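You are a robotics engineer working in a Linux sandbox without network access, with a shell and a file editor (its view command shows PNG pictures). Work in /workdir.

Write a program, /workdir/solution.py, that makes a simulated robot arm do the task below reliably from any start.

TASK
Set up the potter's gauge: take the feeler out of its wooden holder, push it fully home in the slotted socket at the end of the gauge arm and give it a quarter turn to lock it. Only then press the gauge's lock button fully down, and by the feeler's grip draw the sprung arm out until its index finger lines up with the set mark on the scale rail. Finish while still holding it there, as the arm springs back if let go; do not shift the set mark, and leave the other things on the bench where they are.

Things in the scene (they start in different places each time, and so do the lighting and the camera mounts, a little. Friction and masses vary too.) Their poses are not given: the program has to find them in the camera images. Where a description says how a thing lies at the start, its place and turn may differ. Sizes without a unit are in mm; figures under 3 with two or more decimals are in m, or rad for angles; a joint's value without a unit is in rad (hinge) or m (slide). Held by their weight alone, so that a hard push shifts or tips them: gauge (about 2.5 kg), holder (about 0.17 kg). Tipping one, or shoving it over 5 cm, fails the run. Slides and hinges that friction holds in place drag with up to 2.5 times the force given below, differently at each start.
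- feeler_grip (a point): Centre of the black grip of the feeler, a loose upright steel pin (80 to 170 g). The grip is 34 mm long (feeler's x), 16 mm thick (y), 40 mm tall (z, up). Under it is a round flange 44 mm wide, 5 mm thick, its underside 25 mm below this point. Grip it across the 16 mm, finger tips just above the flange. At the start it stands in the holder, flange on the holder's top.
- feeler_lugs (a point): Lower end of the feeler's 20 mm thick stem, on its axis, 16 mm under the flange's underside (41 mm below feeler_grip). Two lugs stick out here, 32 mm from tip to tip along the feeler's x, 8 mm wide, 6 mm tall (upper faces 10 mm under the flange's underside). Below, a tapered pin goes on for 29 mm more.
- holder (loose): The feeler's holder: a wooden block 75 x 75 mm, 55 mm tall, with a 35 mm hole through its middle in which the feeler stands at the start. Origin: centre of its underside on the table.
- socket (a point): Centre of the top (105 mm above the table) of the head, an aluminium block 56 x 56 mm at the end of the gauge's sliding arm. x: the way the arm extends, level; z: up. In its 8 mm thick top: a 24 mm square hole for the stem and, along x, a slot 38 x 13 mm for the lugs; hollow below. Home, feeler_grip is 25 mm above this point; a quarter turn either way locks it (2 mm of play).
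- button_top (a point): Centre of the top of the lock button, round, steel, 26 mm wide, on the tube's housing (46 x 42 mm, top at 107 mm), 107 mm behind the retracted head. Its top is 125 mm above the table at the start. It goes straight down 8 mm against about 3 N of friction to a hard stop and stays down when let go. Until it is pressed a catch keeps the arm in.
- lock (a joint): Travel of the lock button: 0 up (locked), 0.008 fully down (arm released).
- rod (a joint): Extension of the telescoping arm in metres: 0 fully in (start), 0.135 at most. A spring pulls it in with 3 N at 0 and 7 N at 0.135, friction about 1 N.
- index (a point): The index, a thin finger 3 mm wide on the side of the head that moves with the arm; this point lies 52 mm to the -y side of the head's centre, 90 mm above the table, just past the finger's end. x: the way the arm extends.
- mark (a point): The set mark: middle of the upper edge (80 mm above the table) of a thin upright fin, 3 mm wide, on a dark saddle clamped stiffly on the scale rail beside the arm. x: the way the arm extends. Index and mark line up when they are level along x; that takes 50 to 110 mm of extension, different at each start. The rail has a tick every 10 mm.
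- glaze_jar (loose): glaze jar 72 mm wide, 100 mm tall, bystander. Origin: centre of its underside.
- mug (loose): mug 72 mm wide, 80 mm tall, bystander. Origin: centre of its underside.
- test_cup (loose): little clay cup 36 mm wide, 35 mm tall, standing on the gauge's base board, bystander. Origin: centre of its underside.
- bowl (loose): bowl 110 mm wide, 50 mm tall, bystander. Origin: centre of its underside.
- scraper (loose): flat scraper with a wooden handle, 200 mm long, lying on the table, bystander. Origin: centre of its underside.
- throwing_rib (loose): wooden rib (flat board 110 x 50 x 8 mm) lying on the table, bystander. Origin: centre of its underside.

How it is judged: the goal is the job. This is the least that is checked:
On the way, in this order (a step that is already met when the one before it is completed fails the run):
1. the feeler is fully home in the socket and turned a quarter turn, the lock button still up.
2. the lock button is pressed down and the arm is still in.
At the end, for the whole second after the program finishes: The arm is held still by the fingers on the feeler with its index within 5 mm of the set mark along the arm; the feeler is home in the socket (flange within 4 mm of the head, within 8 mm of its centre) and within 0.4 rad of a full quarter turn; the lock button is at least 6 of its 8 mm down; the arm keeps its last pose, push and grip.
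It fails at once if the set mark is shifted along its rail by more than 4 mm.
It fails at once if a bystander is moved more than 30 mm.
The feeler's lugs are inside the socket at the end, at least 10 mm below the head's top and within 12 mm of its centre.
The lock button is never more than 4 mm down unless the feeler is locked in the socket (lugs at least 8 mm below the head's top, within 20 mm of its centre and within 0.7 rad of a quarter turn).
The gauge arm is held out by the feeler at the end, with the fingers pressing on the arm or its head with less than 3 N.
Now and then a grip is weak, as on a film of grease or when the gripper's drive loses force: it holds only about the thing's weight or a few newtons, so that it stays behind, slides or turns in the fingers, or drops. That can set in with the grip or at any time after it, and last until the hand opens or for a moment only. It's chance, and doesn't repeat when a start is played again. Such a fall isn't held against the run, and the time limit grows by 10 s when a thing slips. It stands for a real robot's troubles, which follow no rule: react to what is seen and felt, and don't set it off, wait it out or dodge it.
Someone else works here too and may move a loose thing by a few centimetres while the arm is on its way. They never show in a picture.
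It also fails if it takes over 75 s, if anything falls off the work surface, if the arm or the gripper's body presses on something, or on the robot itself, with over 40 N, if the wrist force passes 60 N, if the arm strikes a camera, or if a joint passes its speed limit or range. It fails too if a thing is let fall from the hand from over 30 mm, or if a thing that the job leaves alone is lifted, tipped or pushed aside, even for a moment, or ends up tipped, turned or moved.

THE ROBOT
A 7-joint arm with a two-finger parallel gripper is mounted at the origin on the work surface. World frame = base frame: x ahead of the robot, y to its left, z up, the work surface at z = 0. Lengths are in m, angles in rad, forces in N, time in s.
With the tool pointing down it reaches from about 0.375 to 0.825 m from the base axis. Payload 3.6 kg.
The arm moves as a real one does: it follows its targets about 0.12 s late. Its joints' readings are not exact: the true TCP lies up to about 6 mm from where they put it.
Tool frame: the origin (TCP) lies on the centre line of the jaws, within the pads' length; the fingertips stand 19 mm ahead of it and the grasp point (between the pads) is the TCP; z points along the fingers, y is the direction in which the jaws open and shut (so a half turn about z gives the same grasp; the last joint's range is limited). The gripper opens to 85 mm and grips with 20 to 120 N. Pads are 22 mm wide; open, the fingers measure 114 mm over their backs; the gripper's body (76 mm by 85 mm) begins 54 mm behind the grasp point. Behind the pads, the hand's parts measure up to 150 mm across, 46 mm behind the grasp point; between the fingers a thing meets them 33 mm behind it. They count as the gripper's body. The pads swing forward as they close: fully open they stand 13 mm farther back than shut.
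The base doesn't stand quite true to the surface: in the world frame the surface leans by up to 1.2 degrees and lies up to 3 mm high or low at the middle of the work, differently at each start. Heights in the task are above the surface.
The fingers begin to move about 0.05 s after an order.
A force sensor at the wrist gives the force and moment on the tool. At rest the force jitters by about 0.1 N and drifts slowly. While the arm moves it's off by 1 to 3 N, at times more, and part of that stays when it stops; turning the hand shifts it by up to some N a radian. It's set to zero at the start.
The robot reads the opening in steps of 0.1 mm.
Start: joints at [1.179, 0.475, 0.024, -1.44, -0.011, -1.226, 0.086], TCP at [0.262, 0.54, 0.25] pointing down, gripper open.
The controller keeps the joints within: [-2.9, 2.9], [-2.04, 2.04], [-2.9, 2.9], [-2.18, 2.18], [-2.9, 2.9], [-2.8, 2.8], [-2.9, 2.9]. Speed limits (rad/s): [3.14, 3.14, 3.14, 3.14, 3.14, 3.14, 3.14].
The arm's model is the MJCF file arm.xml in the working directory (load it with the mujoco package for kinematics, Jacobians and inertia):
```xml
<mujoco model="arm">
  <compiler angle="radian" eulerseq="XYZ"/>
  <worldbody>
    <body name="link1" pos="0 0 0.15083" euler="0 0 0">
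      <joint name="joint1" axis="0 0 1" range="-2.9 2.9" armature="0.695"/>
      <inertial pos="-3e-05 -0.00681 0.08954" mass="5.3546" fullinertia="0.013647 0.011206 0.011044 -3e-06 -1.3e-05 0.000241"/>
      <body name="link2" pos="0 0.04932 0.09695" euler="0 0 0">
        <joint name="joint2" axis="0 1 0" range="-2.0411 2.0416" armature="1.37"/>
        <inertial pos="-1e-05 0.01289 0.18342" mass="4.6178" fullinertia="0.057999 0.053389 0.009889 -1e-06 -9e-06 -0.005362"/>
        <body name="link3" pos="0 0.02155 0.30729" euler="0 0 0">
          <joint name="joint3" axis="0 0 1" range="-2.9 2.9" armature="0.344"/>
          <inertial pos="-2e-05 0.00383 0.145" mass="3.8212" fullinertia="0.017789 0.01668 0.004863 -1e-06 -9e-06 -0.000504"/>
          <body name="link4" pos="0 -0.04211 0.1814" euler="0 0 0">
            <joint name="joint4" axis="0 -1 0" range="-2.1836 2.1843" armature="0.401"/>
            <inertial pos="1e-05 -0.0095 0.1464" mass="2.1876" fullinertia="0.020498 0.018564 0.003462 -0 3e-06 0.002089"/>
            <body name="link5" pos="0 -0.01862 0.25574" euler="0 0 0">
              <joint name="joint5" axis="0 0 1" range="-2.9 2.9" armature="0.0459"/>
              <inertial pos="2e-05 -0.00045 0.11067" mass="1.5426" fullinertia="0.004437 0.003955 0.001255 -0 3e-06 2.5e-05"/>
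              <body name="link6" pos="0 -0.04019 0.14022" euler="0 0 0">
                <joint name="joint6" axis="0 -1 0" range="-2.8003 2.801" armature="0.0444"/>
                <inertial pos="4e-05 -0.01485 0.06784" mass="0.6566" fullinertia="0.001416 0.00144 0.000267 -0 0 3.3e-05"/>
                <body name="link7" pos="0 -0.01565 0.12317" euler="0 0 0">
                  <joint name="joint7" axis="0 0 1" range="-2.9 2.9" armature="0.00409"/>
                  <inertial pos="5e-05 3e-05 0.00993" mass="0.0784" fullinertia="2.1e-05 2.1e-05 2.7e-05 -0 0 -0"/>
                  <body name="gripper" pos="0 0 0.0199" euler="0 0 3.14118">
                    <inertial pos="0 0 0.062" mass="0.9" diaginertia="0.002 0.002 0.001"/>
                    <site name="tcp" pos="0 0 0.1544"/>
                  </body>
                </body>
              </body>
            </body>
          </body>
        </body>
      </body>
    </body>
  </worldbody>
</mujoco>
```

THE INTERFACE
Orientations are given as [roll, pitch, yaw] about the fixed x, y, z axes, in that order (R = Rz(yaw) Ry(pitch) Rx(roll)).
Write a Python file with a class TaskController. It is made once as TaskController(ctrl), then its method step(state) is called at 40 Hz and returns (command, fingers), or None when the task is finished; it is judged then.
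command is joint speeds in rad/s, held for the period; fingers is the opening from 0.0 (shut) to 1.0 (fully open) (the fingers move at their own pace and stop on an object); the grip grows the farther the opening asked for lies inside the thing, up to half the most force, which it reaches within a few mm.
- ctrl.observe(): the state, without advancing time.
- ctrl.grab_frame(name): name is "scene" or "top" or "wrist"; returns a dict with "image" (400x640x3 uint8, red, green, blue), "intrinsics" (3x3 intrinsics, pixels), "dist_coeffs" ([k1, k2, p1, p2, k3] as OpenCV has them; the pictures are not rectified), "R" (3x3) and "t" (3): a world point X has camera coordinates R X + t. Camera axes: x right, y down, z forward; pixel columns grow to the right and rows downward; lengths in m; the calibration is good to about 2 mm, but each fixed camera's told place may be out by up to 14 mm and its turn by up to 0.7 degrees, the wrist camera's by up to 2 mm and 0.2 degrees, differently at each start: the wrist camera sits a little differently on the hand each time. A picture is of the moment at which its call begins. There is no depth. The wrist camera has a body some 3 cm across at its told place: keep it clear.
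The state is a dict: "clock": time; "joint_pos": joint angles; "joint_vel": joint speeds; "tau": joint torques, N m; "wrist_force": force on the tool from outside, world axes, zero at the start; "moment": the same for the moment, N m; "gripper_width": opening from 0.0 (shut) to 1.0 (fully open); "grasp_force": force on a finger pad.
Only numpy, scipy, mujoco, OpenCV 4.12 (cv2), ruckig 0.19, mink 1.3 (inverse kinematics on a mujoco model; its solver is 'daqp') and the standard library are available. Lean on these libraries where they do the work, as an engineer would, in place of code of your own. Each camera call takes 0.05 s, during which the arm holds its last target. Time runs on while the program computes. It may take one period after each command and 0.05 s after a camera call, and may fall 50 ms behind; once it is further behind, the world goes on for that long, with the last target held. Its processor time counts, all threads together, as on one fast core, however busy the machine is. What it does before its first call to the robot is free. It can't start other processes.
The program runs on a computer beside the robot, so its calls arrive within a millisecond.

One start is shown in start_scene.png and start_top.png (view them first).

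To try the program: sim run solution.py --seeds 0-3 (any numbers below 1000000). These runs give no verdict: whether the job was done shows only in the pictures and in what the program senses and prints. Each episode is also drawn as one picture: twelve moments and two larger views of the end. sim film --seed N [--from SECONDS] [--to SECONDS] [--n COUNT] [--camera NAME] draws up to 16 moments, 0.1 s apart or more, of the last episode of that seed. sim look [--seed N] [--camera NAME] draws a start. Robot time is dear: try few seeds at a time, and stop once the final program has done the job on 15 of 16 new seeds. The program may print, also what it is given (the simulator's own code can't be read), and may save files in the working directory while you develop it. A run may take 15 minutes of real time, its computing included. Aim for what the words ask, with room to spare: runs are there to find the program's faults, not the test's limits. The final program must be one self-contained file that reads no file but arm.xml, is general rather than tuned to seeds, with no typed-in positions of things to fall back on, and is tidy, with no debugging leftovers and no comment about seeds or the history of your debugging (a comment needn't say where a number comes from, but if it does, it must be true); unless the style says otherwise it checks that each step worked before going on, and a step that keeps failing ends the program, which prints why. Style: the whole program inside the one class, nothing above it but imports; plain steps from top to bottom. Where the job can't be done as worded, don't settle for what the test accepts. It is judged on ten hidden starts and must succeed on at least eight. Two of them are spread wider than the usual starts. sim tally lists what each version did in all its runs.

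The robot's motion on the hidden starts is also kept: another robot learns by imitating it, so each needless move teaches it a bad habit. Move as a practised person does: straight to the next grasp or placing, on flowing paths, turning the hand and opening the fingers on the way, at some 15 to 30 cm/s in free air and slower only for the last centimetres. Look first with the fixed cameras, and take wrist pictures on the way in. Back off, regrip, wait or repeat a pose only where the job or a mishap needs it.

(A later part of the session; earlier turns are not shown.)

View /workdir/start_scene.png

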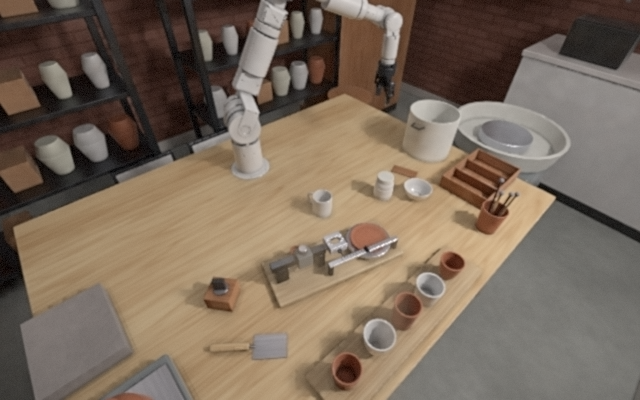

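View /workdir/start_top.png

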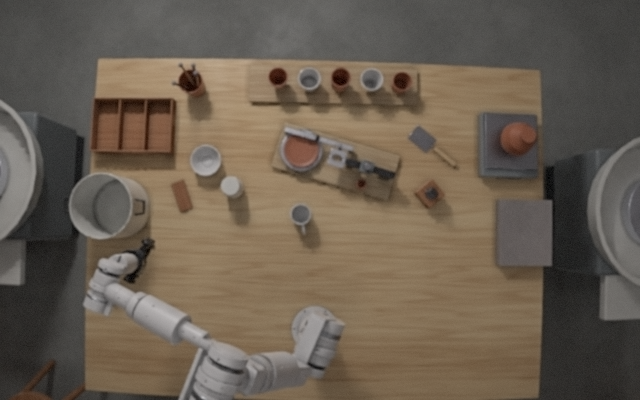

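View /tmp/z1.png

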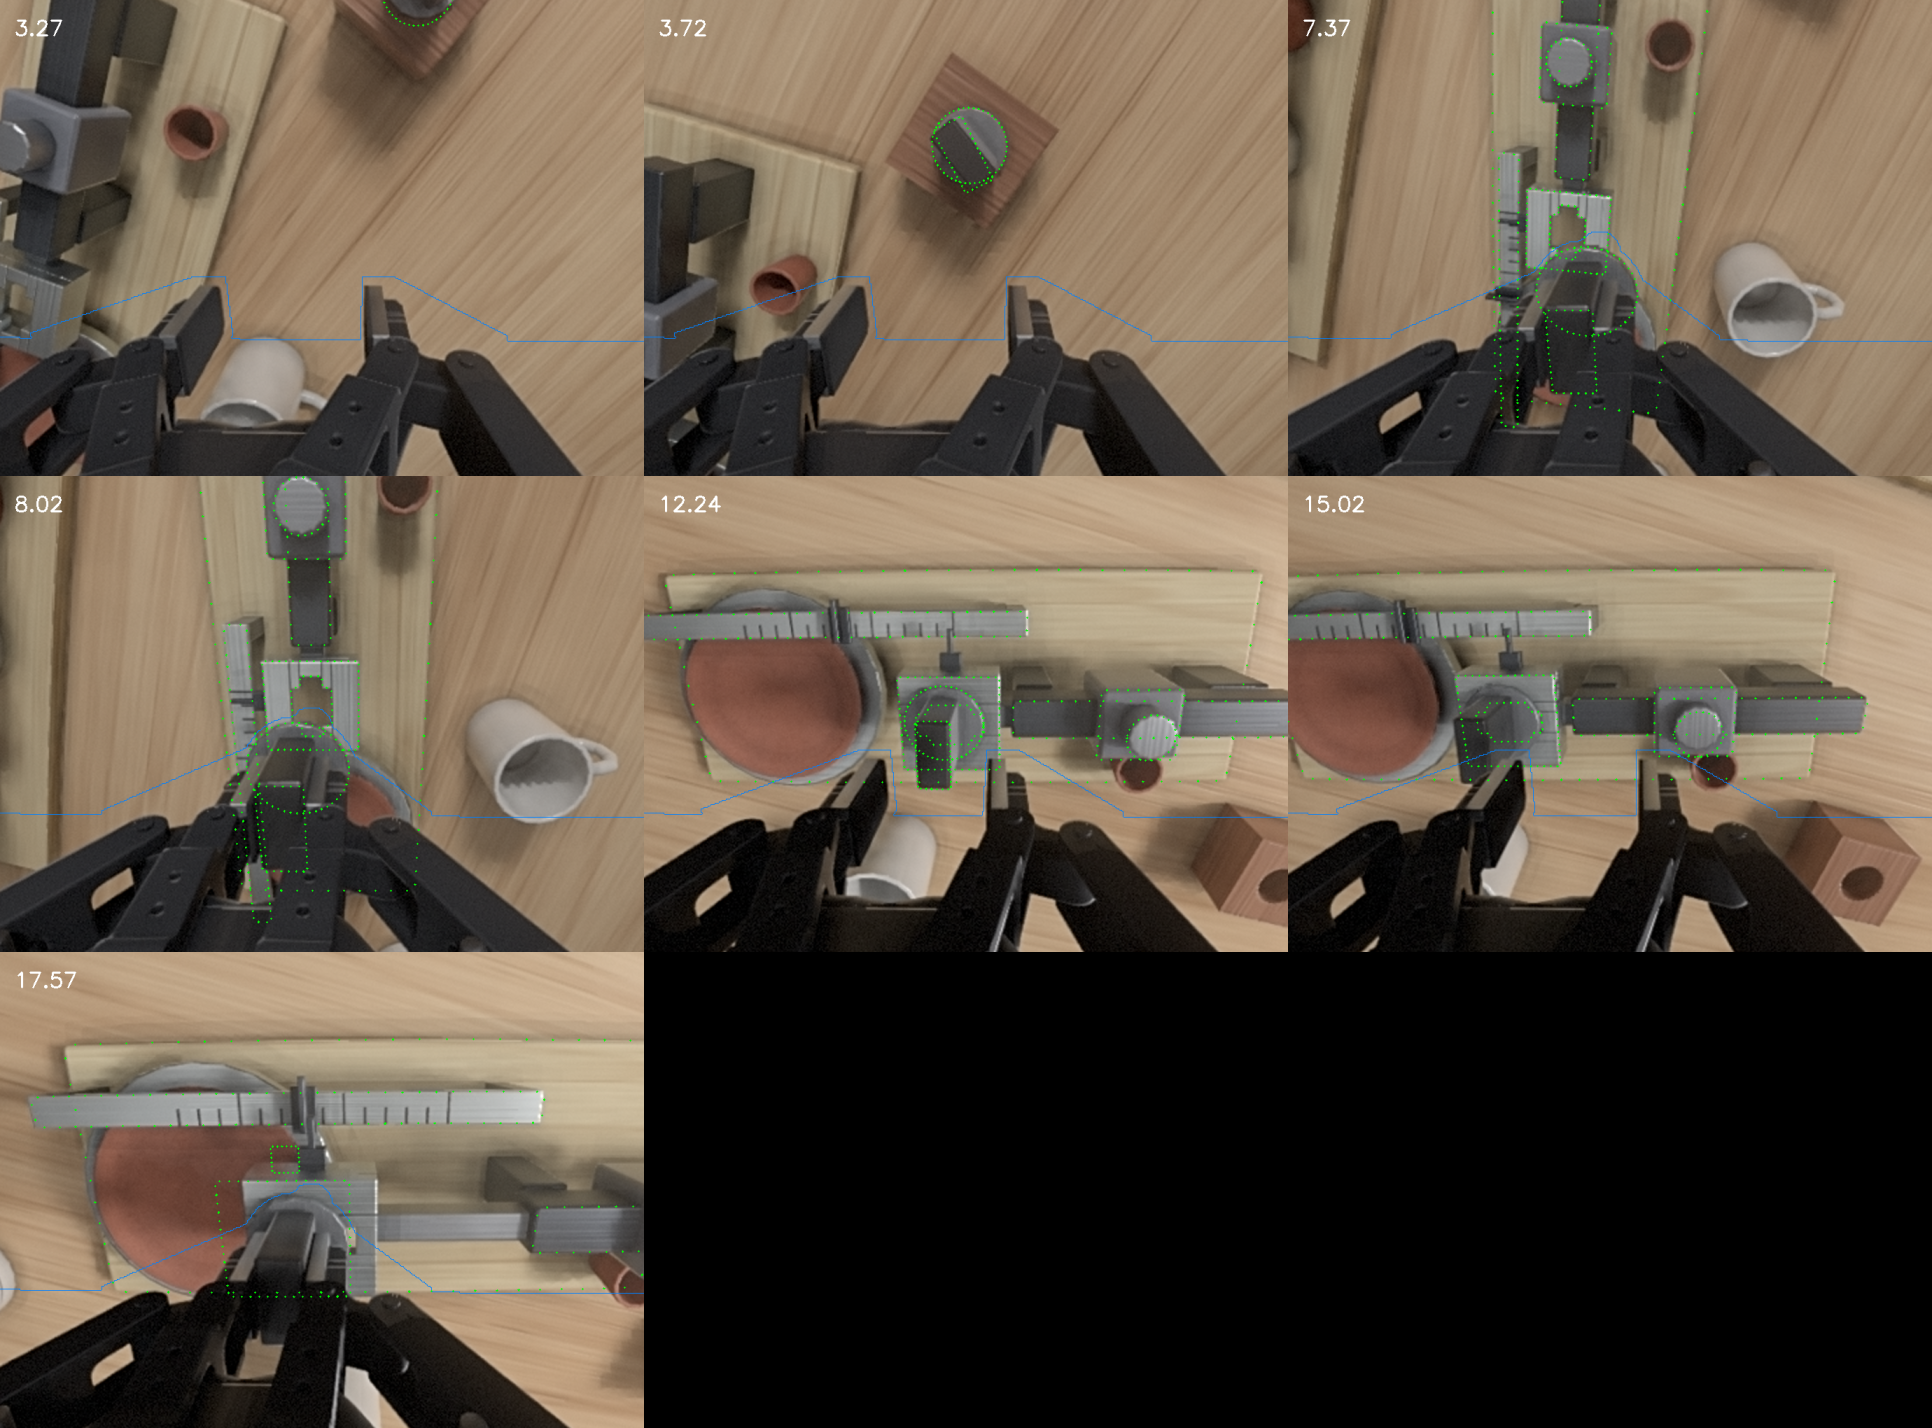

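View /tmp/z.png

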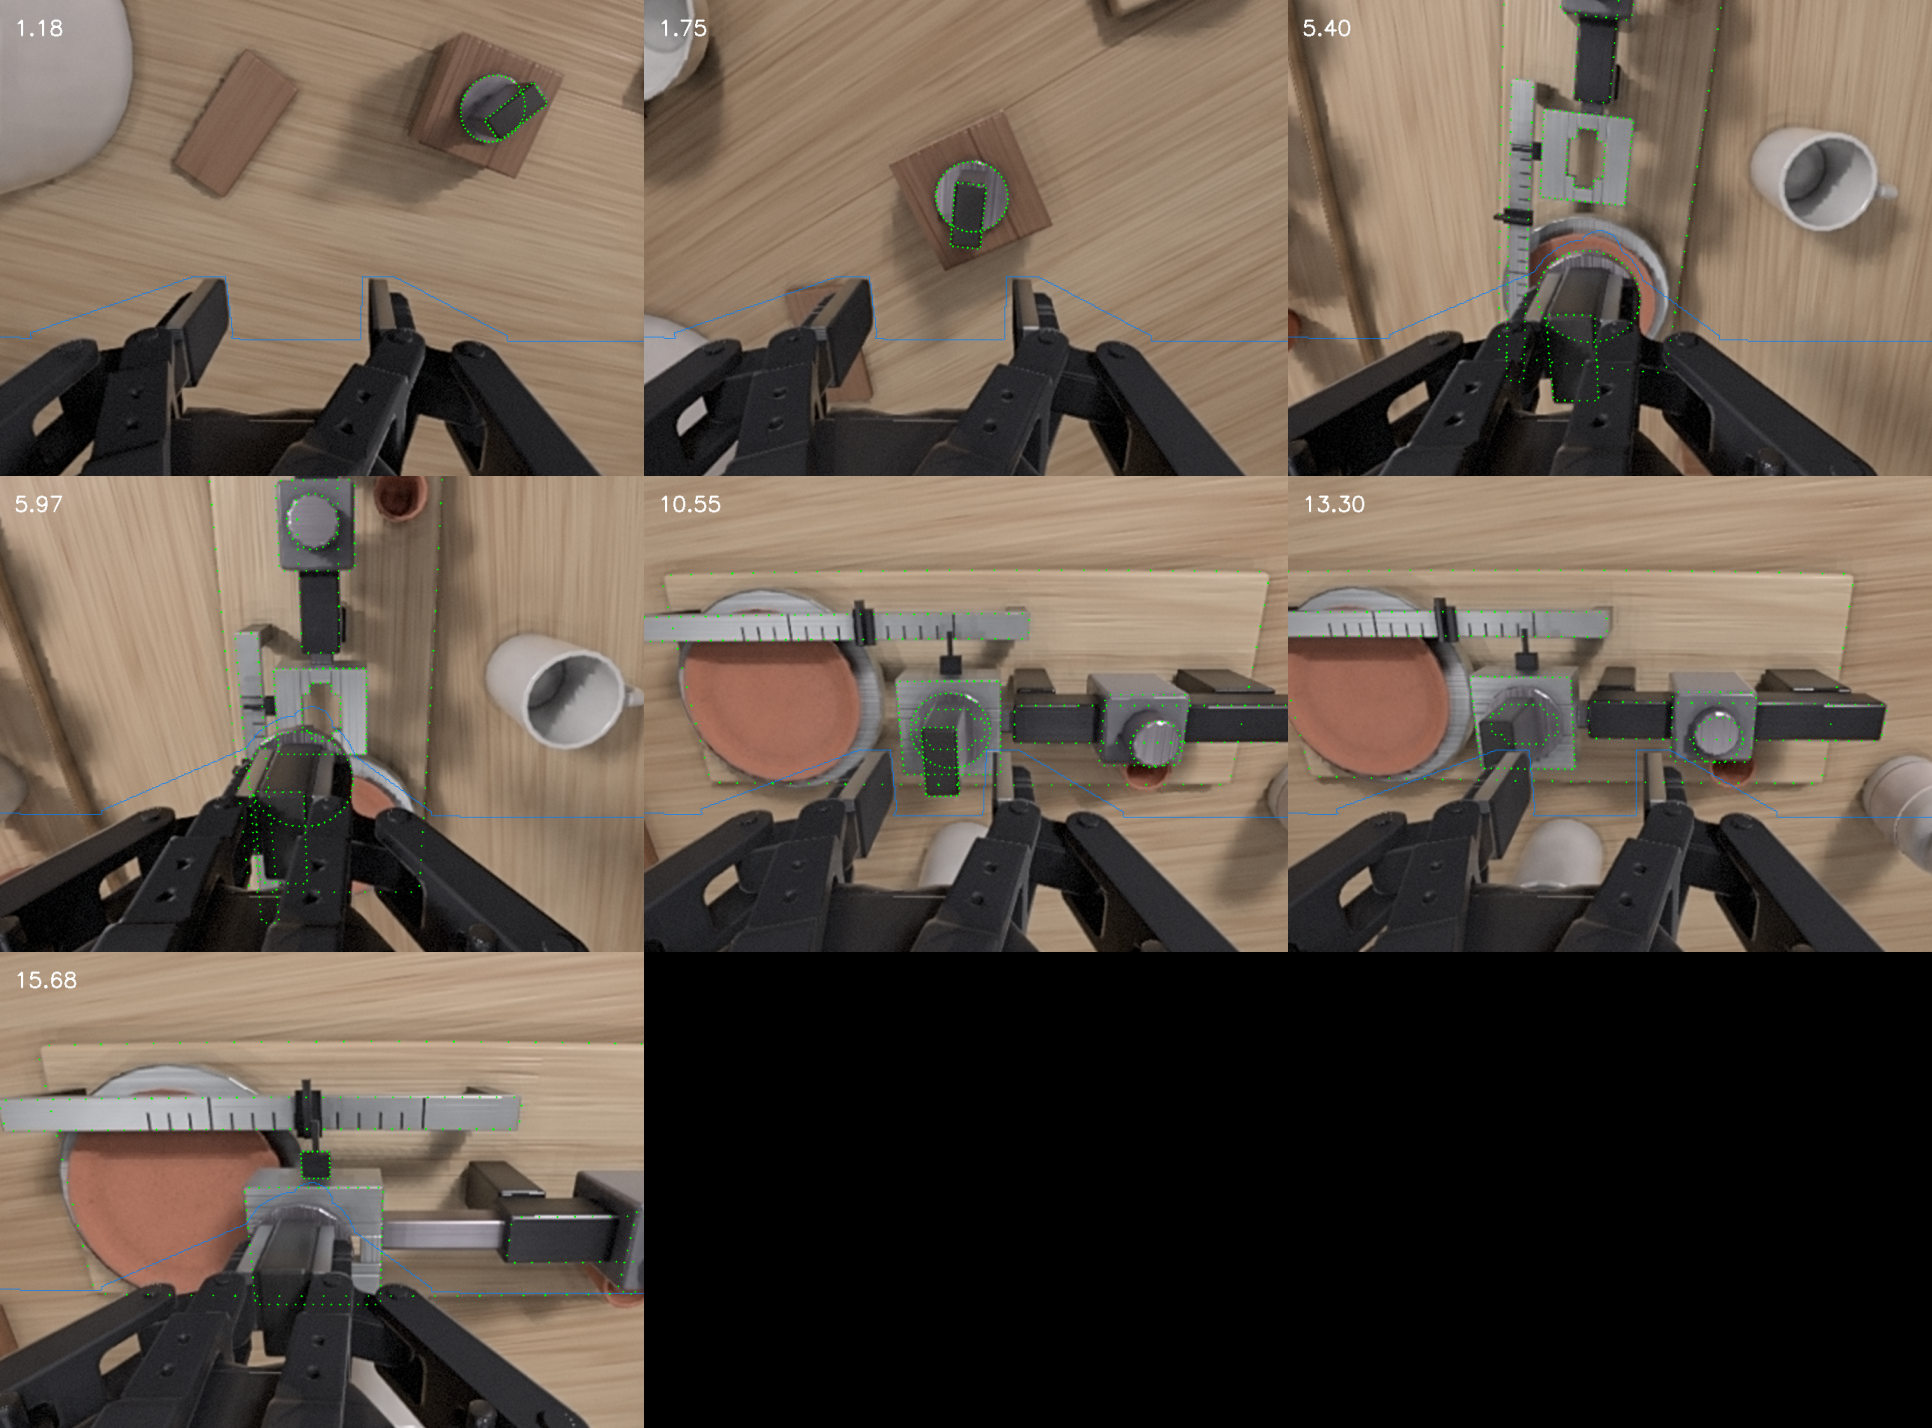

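```bash
cd /workdir; python dev/show.py 5 8.0 10.4 3; python dev/show.py 5 12 12.9 3; python dev/show.py 5 14.3 15 3; echo; python dev/show.py 4 5.4 7.0 2; echo; python dev/show.py 3 3.3 6 4; sim film --seed 3 --from 5.6 --to 8.6 --n 12
```

```text
8.02 insert/touch   [627.8 -40.3 133. ] e [ 0.2  0.7 -2. ] yaw 1.31 F [0.2 1.  0.2] Mz 0.00 w 15.3 g 59 cpu 1
8.09 insert/touch   [627.9 -40.3 132.1] e [ 0.1  0.7 -2.3] yaw 1.31 F [ 0.2 -0.1 -0.1] Mz 0.00 w 15.3 g 59 cpu 0
8.17 insert/touch   [627.8 -40.4 130.9] e [ 0.2  0.9 -2.3] yaw 1.31 F [ 0.2 -0.4  0.2] Mz 0.01 w 15.3 g 59 cpu 0
8.24 turn           [627.7 -40.5 130.5] e [ 0.2  1.  -2.5] yaw 1.31 F [0.6 0.7 6.8] Mz 0.02 w 15.3 g 60 cpu 0
8.32 turn           [627.8 -40.5 130.4] e [ 0.2  0.9 -0.6] yaw 1.31 F [ 0.6  0.6 12. ] Mz 0.01 w 15.3 g 60 cpu 0
8.39 turn           [627.8 -40.5 130.5] e [0.2 1.  1. ] yaw 1.31 F [-0.2  0.6 12.3] Mz 0.04 w 15.3 g 60 cpu 0
8.47 turn           [627.7 -40.6 130.5] e [0.3 0.9 1.4] yaw 1.30 F [-0.7  0.3 12.3] Mz 0.04 w 15.3 g 60 cpu 0
8.54 turn           [627.6 -40.7 130.5] e [0.4 1.  1.8] yaw 1.28 F [-0.5 -0.2 11.6] Mz 0.03 w 15.3 g 60 cpu 0
8.62 turn           [627.4 -41.  130.4] e [0.6 1.2 2.3] yaw 1.23 F [-0.1 -0.9 11.5] Mz 0.04 w 15.3 g 60 cpu 1
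8.69 turn           [627.2 -41.2 130.4] e [0.8 1.3 2.8] yaw 1.17 F [ 0.5 -0.2 12.1] Mz 0.04 w 15.3 g 60 cpu 0
8.77 turn           [627.2 -41.5 130.4] e [0.9 1.5 3.1] yaw 1.08 F [ 0.4  0.2 12.2] Mz 0.04 w 15.3 g 60 cpu 0
8.84 turn           [627.3 -41.6 130.4] e [0.8 1.4 3.5] yaw 0.98 F [0.3 0.4 8.6] Mz 0.04 w 15.3 g 60 cpu 0
8.92 turn           [627.4 -41.5 130.5] e [0.7 1.1 3.5] yaw 0.86 F [0.5 0.5 4.1] Mz 0.00 w 15.3 g 59 cpu 0
8.99 turn           [627.5 -41.2 130.6] e [0.7 0.7 3.4] yaw 0.75 F [1.1 0.2 0.1] Mz -0.01 w 15.3 g 59 cpu 0
9.07 turn           [627.6 -41.2 131.1] e [0.6 0.5 3. ] yaw 0.62 F [-0.3 -0.3  0.9] Mz -0.01 w 15.3 g 59 cpu 0
9.14 turn           [627.8 -41.2 131.6] e [0.4 0.4 2.4] yaw 0.50 F [ 0.5 -1.5  1.5] Mz -0.01 w 15.3 g 59 cpu 0
9.22 turn           [628.1 -41.3 132.1] e [0.1 0.3 1.9] yaw 0.38 F [-0.3 -0.6  0.7] Mz -0.02 w 15.3 g 59 cpu 0
9.29 turn           [628.3 -41.3 132.5] e [-0.1  0.2  1.6] yaw 0.26 F [ 1.  -1.2 -0.5] Mz -0.02 w 15.3 g 59 cpu 0
9.37 turn           [628.4 -41.7 132.5] e [-0.1  0.5  1.5] yaw 0.15 F [ 1.  -1.1 -2.2] Mz -0.03 w 15.3 g 58 cpu 0
9.44 turn           [628.3 -42.8 132.5] e [-0.   1.4  1.5] yaw 0.03 F [ 0.7 -0.2 -3.4] Mz -0.03 w 15.3 g 58 cpu 0
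9.52 turn           [628.2 -44.1 132.6] e [0.1 2.7 1.4] yaw -0.06 F [ 1.1 -0.5 -4.2] Mz -0.04 w 15.3 g 58 cpu 0
9.59 turn           [628.  -44.3 132.6] e [0.3 2.8 1.3] yaw -0.14 F [ 1.  -0.7 -4.4] Mz -0.02 w 15.3 g 58 cpu 0
9.67 turn           [628.  -44.2 132.6] e [0.3 2.8 1.1] yaw -0.20 F [ 3.1 -1.4 -6.6] Mz -0.02 w 15.3 g 58 cpu 1
9.74 turn           [628.  -44.2 132.7] e [0.4 2.7 0.8] yaw -0.23 F [ 3.1 -3.1 -8.4] Mz -0.01 w 15.3 g 58 cpu 0
9.82 turn           [627.7 -43.9 132.7] e [0.7 2.3 0.5] yaw -0.25 F [  4.3  -4.6 -10.1] Mz 0.01 w 15.3 g 59 cpu 0
9.89 turn           [627.3 -42.9 132.7] e [1.1 1.3 0.2] yaw -0.25 F [ 1.9 -4.  -9.7] Mz -0.01 w 15.3 g 59 cpu 0
9.97 turn           [626.8 -41.5 132.8] e [ 1.6 -0.2 -0.4] yaw -0.25 F [  1.7  -4.4 -15.2] Mz -0.02 w 15.3 g 59 cpu 0
10.04 turn           [626.4 -39.4 132.9] e [ 2.  -2.3 -1.2] yaw -0.25 F [ -1.9  -2.6 -20.1] Mz -0.05 w 15.3 g 59 cpu 1
10.12 press          [626.6 -37.5 133. ] e [ 1.8 -4.3 -1.9] yaw -0.25 F [ -0.7  -1.1 -22.5] Mz -0.08 w 15.3 g 59 cpu 0
10.19 press          [626.6 -36.5 133.8] e [ 1.8 -5.3 -2.7] yaw -0.25 F [ -1.1  -0.7 -10.9] Mz -0.06 w 17.6 g 0 cpu 0
10.27 press          [631.  -36.2 138.2] e [-2.6 -5.5 -7. ] yaw -0.25 F [-0.1 -0.   2.3] Mz -0.05 w 28.4 g 0 cpu 0
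10.34 press          [632.  -36.  138.6] e [-3.6 -5.7 -4.9] yaw -0.25 F [-0.6 -0.7  1.8] Mz -0.05 w 39.1 g 0 cpu 0
12.02 press/touch    [ 598.6 -135.3  144. ] e [-0.4 -3.  -1.7] yaw -0.26 F [-0.8 -0.2  3.3] Mz -0.05 w 0.0 g 1 cpu 0
12.09 press/touch    [ 598.6 -135.5  142.6] e [-0.3 -2.8 -1.2] yaw -0.26 F [-1.1  1.8  3.1] Mz -0.05 w 0.0 g 1 cpu 0
12.17 press/touch    [ 598.6 -135.4  141.3] e [-0.3 -2.8 -1.1] yaw -0.26 F [-1.6  1.8  3.3] Mz -0.06 w -0.0 g 1 cpu 0
12.24 press/touch    [ 598.6 -135.5  140.2] e [-0.3 -2.8 -1.2] yaw -0.26 F [-1.9  2.4  3. ] Mz -0.06 w -0.0 g 1 cpu 1
12.32 press/touch    [ 598.6 -135.4  139.2] e [-0.3 -2.8 -1.3] yaw -0.26 F [-2.3  1.8  3.2] Mz -0.05 w -0.0 g 1 cpu 1
12.39 press/touch    [ 598.6 -135.5  138.1] e [-0.3 -2.8 -1.3] yaw -0.26 F [-2.4  1.9  3.7] Mz -0.06 w -0.0 g 1 cpu 1
12.47 press/touch    [ 598.6 -135.6  137.1] e [-0.3 -2.6 -1.4] yaw -0.27 F [-2.7  2.5  3.2] Mz -0.06 w -0.0 g 1 cpu 0
12.54 press/touch    [ 598.8 -136.2  136.8] e [-0.6 -2.1 -1.8] yaw -0.27 F [-3.2  7.1 10.7] Mz -0.05 w -0.0 g 6 cpu 0
12.62 press          [ 598.8 -136.3  136.7] e [-0.5 -1.9 -1.6] yaw -0.27 F [-4.9  9.6 16.4] Mz -0.06 w -0.0 g 8 cpu 1
12.69 press          [ 598.9 -136.4  136.7] e [-0.3 -1.6  0.3] yaw -0.27 F [-5.4 10.6 18.4] Mz -0.05 w -0.0 g 9 cpu 0
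12.77 press          [ 598.9 -136.4  136.7] e [-0.3 -1.6  6.3] yaw -0.27 F [-5.5 10.7 18.5] Mz -0.05 w -0.0 g 9 cpu 0
12.84 press          [ 598.5 -136.3  136.8] e [ 0.2 -1.7 16.6] yaw -0.27 F [-0.2  9.8 12.5] Mz -0.06 w -0.0 g 4 cpu 0
14.32 regrip         [627.8 -42.4 143.2] e [  0.6   0.7 -10.8] yaw -0.26 F [-0.4  0.7 -0.5] Mz -0.06 w 45.0 g 0 cpu 0
14.39 regrip         [627.5 -42.4 136.6] e [ 0.9  0.7 -5.5] yaw -0.26 F [ 0.2  0.7 -0. ] Mz -0.05 w 45.0 g 0 cpu 0
14.47 regrip         [627.3 -42.5 132.6] e [ 1.1  0.8 -1.5] yaw -0.26 F [0.1 0.1 0.4] Mz -0.05 w 45.0 g 0 cpu 0
14.54 regrip/close   [627.6 -42.7 131.4] e [ 0.8  1.  -0.3] yaw -0.26 F [-0.3  0.3  0.1] Mz -0.06 w 45.0 g 0 cpu 0
14.62 regrip/close   [627.8 -42.9 131.1] e [ 0.6  1.2 -0. ] yaw -0.26 F [-0.1  0.2  0.3] Mz -0.06 w 42.6 g 0 cpu 0
14.69 regrip/close   [628.  -43.1 131. ] e [0.5 1.4 0. ] yaw -0.26 F [-0.   0.5  0. ] Mz -0.05 w 31.8 g 0 cpu 0
14.77 regrip/close   [628.9 -42.6 131.2] e [-0.5  0.9 -0.2] yaw -0.26 F [2.1 3.1 2.4] Mz -0.12 w 20.7 g 3 cpu 0
14.84 regrip/close   [629.7 -41.  131.5] e [-1.2 -0.7 -0.4] yaw -0.26 F [5.7 3.4 8.7] Mz -0.14 w 15.3 g 61 cpu 0
14.92 regrip/close   [629.7 -41.  131.4] e [-1.2 -0.7 -0.3] yaw -0.26 F [5.6 3.2 8.5] Mz -0.08 w 15.3 g 61 cpu 0
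14.99 draw           [629.7 -41.  131.4] e [-1.1 -0.3 -0.5] yaw -0.26 F [5.5 3.3 8.8] Mz -0.07 w 15.3 g 61 cpu 0

5.41 pick/close     [ 519.9 -303.3   79. ] e [-0.3 -0.4  0.3] yaw 0.02 F [0.2 0.5 1.7] Mz -0.02 w 15.3 g 58 cpu 0
5.46 pick/close     [ 519.8 -303.4   79. ] e [-0.2 -0.4  0.3] yaw 0.02 F [0.1 0.  2.4] Mz -0.02 w 15.3 g 59 cpu 0
5.51 carry          [ 519.8 -303.4   79. ] e [-0.3 -0.4  0.4] yaw 0.02 F [0.3 0.2 2.8] Mz -0.02 w 15.3 g 59 cpu 1
5.56 carry          [ 519.8 -303.4   79. ] e [-0.2 -0.4  0.9] yaw 0.02 F [0.5 0.4 2.4] Mz -0.02 w 15.3 g 59 cpu 0
5.61 carry          [ 519.8 -303.4   79. ] e [-0.2 -0.3  2.9] yaw 0.02 F [0.6 0.3 1.6] Mz -0.02 w 15.3 g 59 cpu 0
5.66 carry          [ 519.8 -303.4   79. ] e [-0.2 -0.3  7. ] yaw 0.02 F [0.6 0.1 0.7] Mz -0.01 w 15.5 g 32 cpu 0
5.71 carry          [ 519.  -303.2   78.9] e [ 0.6 -0.6 13. ] yaw 0.02 F [ 0.6 -0.1 -0.6] Mz -0.02 w 15.9 g 8 cpu 1
5.76 carry          [ 517.5 -302.5   80.2] e [ 2.1 -1.3 19.7] yaw 0.02 F [ 0.3 -0.4 -1.4] Mz -0.01 w 15.9 g 7 cpu 0
5.81 carry          [ 516.5 -302.    84.3] e [ 3.1 -1.8 25.1] yaw 0.02 F [-0.4 -0.1 -2.5] Mz -0.02 w 15.9 g 6 cpu 1
5.86 carry          [ 516.8 -302.1   91.4] e [ 2.8 -1.6 27.9] yaw 0.02 F [-0.5  0.2 -2.3] Mz -0.01 w 15.9 g 4 cpu 0
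5.91 carry          [ 517.7 -302.5  100.6] e [ 1.9 -1.2 28.7] yaw 0.02 F [-1.7  1.3 -1.4] Mz -0.01 w 15.9 g 3 cpu 1
5.96 carry          [ 518.5 -302.9  110.5] e [ 1.1 -0.8 28.9] yaw 0.02 F [ 0.3  0.7 -0.6] Mz -0.01 w 15.7 g 4 cpu 0
6.01 carry          [ 519.1 -303.1  120.6] e [ 0.5 -0.6 28.7] yaw 0.02 F [-0.8  0.1 -0.9] Mz -0.01 w 10.9 g 0 cpu 0
6.06 carry          [ 519.4 -303.4  130.8] e [ 0.2 -0.4 28.5] yaw 0.02 F [-0.8 -0.8 -0.2] Mz -0.01 w 2.9 g 0 cpu 0
6.11 carry          [ 519.6 -303.4  140.9] e [-0.  -0.3 28.4] yaw 0.02 F [ 0.2 -0.3 -0.6] Mz -0.01 w 0.1 g 0 cpu 0
6.16 carry          [ 519.7 -303.5  151.1] e [-0.1 -0.2 28.3] yaw 0.02 F [-0.1 -1.2 -0.7] Mz -0.02 w 0.0 g 0 cpu 0
6.21 carry          [ 519.8 -303.5  161.1] e [ 0.2  0.1 28.2] yaw 0.02 F [-0.  -0.9 -0.2] Mz -0.02 w 0.0 g 0 cpu 0
6.26 carry          [ 519.8 -303.6  171.2] e [ 1.5  1.5 28.1] yaw 0.02 F [-1.1  0.9 -0.4] Mz -0.01 w 0.0 g 0 cpu 0
6.31 carry          [ 519.9 -303.6  181.2] e [ 4.1  4.3 27.5] yaw 0.02 F [-0.8  0.9 -0.7] Mz -0.00 w 0.0 g 0 cpu 0
6.36 carry          [ 520.4 -303.3  191.3] e [ 8.   8.6 25.3] yaw 0.01 F [-0.4  0.9 -1.5] Mz -0.01 w 0.0 g 0 cpu 0
6.41 carry          [ 521.4 -302.8  200.9] e [12.3 14.4 21.5] yaw 0.00 F [ 0.5  0.7 -0.9] Mz -0.01 w 0.0 g 0 cpu 0
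6.46 carry          [ 523.3 -302.   209.6] e [16.3 21.6 16.7] yaw -0.02 F [ 0.2 -0.6 -0.5] Mz -0.01 w 0.0 g 0 cpu 0
6.51 carry          [ 526.  -299.6  216.9] e [19.3 28.8 11.3] yaw -0.05 F [-1.5 -2.7  0.6] Mz -0.02 w 0.0 g 0 cpu 0
6.56 carry          [ 531.3 -292.7  222.3] e [19.8 32.4  6.4] yaw -0.09 F [-1.6 -1.3  0.4] Mz -0.01 w 0.0 g 0 cpu 0
6.61 carry          [ 538.3 -282.3  225.5] e [18.6 32.9  3.2] yaw -0.13 F [-0.3 -0.4  1.6] Mz -0.01 w 0.0 g 0 cpu 0
6.66 carry          [ 545.  -271.2  227.4] e [17.7 32.6  1.3] yaw -0.18 F [ 0.5  1.1 -0.5] Mz -0.02 w 0.0 g 0 cpu 0
6.71 carry          [ 551.3 -259.5  228.8] e [17.1 31.8 -0.1] yaw -0.24 F [-0.6  1.4 -0.8] Mz -0.01 w 0.0 g 0 cpu 0
6.76 carry          [ 557.7 -247.5  230.1] e [16.5 30.6 -1.4] yaw -0.31 F [ 0.9  1.  -0.2] Mz -0.01 w 0.0 g 0 cpu 1
6.81 carry          [ 564.2 -235.2  231.5] e [15.8 29.3 -2.8] yaw -0.39 F [ 1.1  0.3 -1.1] Mz -0.02 w 0.0 g 0 cpu 0
6.86 carry          [ 570.6 -223.1  232.3] e [15.2 28.1 -3.6] yaw -0.46 F [-0.   1.6 -1.2] Mz -0.02 w 0.0 g 0 cpu 0
6.91 carry          [ 576.2 -212.5  232.4] e [15.3 28.3 -3.8] yaw -0.54 F [ 0.4 -0.2 -1.3] Mz -0.01 w 0.0 g 0 cpu 0
6.96 carry          [ 581.9 -201.7  232.2] e [15.5 28.4 -3.5] yaw -0.62 F [ 0.5  0.6 -0.7] Mz -0.01 w 0.0 g 0 cpu 0

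3.31 pick/close     [528.1 365.7  84.5] e [-1.2  1.1 -0.1] yaw -0.53 F [-0.4 -0.2  5.7] Mz -0.02 w 15.3 g 60 cpu 0
3.41 carry          [528.1 365.7  84.5] e [-1.2  1.1  0.4] yaw -0.54 F [-0.3  0.1  5.7] Mz 0.00 w 15.3 g 59 cpu 0
3.51 carry          [528.1 365.7  84.5] e [-1.1  1.1  6.5] yaw -0.54 F [-0.2  0.   5.9] Mz 0.01 w 15.3 g 59 cpu 0
3.61 carry          [526.1 364.1  84.9] e [ 0.8  2.7 20. ] yaw -0.54 F [ 0.9  0.3 -0.5] Mz -0.03 w 15.3 g 59 cpu 1
3.71 carry          [524.8 363.1  94.9] e [ 2.1  3.7 29.4] yaw -0.54 F [-0.4 -1.3 -2.2] Mz -0.03 w 15.3 g 59 cpu 0
3.81 carry          [526.5 365.4 114.6] e [ 0.5  1.4 29.7] yaw -0.54 F [-0.7  1.3 -0.6] Mz -0.02 w 15.5 g 38 cpu 0
3.91 carry          [526.9 366.4 135.3] e [ 0.   0.4 29. ] yaw -0.54 F [-0.2  1.2 -0.2] Mz -0.03 w 15.5 g 38 cpu 1
4.01 carry          [527.1 366.7 155.7] e [-0.1  0.  28.6] yaw -0.54 F [ 1.1  1.1 -1.8] Mz -0.02 w 15.5 g 38 cpu 0
4.11 carry          [527.1 366.7 176. ] e [ 0.5 -2.8 28.2] yaw -0.54 F [ 0.  -0.7 -1.4] Mz -0.02 w 15.5 g 38 cpu 0
4.21 carry          [526.8 365.9 196. ] e [  2.8 -11.1  24. ] yaw -0.54 F [-1.5  1.3 -0.8] Mz -0.03 w 15.5 g 38 cpu 0
4.31 carry          [528.2 359.7 213.4] e [  5.  -20.9  14.5] yaw -0.57 F [ 0.5  1.2 -0.6] Mz -0.02 w 15.5 g 38 cpu 0
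4.41 carry          [532.  346.4 225.6] e [  6.4 -30.5   3.6] yaw -0.62 F [-2.   0.4 -1.5] Mz -0.02 w 15.5 g 38 cpu 0
4.51 carry          [538.1 326.8 231.3] e [  6.4 -37.8  -2.1] yaw -0.69 F [-1.6  1.6  0.9] Mz -0.03 w 15.5 g 38 cpu 0
4.61 carry          [543.4 300.8 231.7] e [  7.2 -39.1  -2.6] yaw -0.78 F [ 0.1 -0.7 -0.5] Mz -0.03 w 15.5 g 38 cpu 1
4.71 carry          [549.4 273.4 231.3] e [  7.4 -39.1  -2.2] yaw -0.88 F [-0.1 -1.   0.6] Mz -0.03 w 15.5 g 38 cpu 0
4.81 carry          [555.3 245.8 230.7] e [  7.7 -38.8  -1.6] yaw -0.99 F [ 0.9  0.9 -1.6] Mz -0.02 w 15.5 g 38 cpu 0
4.91 carry          [561.2 218.2 230.3] e [  7.8 -38.5  -1.2] yaw -1.09 F [ 0.6 -1.  -1.1] Mz -0.02 w 15.5 g 38 cpu 0
5.01 carry          [567.2 190.8 229.9] e [  8.1 -38.5  -0.8] yaw -1.19 F [-0.2 -1.  -3.5] Mz -0.02 w 15.5 g 38 cpu 0
5.11 carry          [573.2 163.5 229.7] e [  8.2 -38.4  -0.5] yaw -1.29 F [ 0.5 -0.8 -3.2] Mz -0.02 w 15.5 g 38 cpu 0
5.21 carry          [579.3 136.2 229.5] e [  8.3 -38.4  -0.4] yaw -1.39 F [ 0.2 -0.8 -3. ] Mz -0.01 w 15.5 g 38 cpu 0
5.31 carry          [585.  108.7 229.5] e [  8.6 -37.8  -0.3] yaw -1.49 F [ 0.2  0.5 -2.6] Mz -0.01 w 15.5 g 38 cpu 1
5.41 carry          [589.6  81.4 229.7] e [  9.1 -33.3  -0.6] yaw -1.59 F [-1.   1.3 -2.6] Mz -0.01 w 15.5 g 38 cpu 0
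5.56 carry          [597.2  44.5 230.7] e [  5.  -12.4  -1.7] yaw -1.72 F [-1.3  0.9 -1.1] Mz -0.01 w 15.5 g 38 cpu 0
5.66 carry          [599.2  30.7 230.4] e [ 2.5 -8.7 -5.3] yaw -1.77 F [ 0.1 -3.6 -0.9] Mz 0.00 w 15.5 g 38 cpu 1
5.76 carry          [602.4  28.6 227.3] e [ -5.3 -14.7  -9.2] yaw -1.79 F [ 0.6 -0.6 -0.6] Mz 0.00 w 15.5 g 38 cpu 1
5.86 carry          [600.6  22.4 221.4] e [ -7.5 -13.2 -10.3] yaw -1.81 F [ 0.4 -0.4 -0.7] Mz 0.01 w 15.5 g 38 cpu 0
5.96 carry          [595.7  14.  213.3] e [-3.2 -5.5 -9.1] yaw -1.82 F [-0.8 -0.7 -2.1] Mz -0.00 w 15.5 g 38 cpu 0
picture: /workdir/pics/part_0_3.png
```

View /workdir/pics/part_0_3.png

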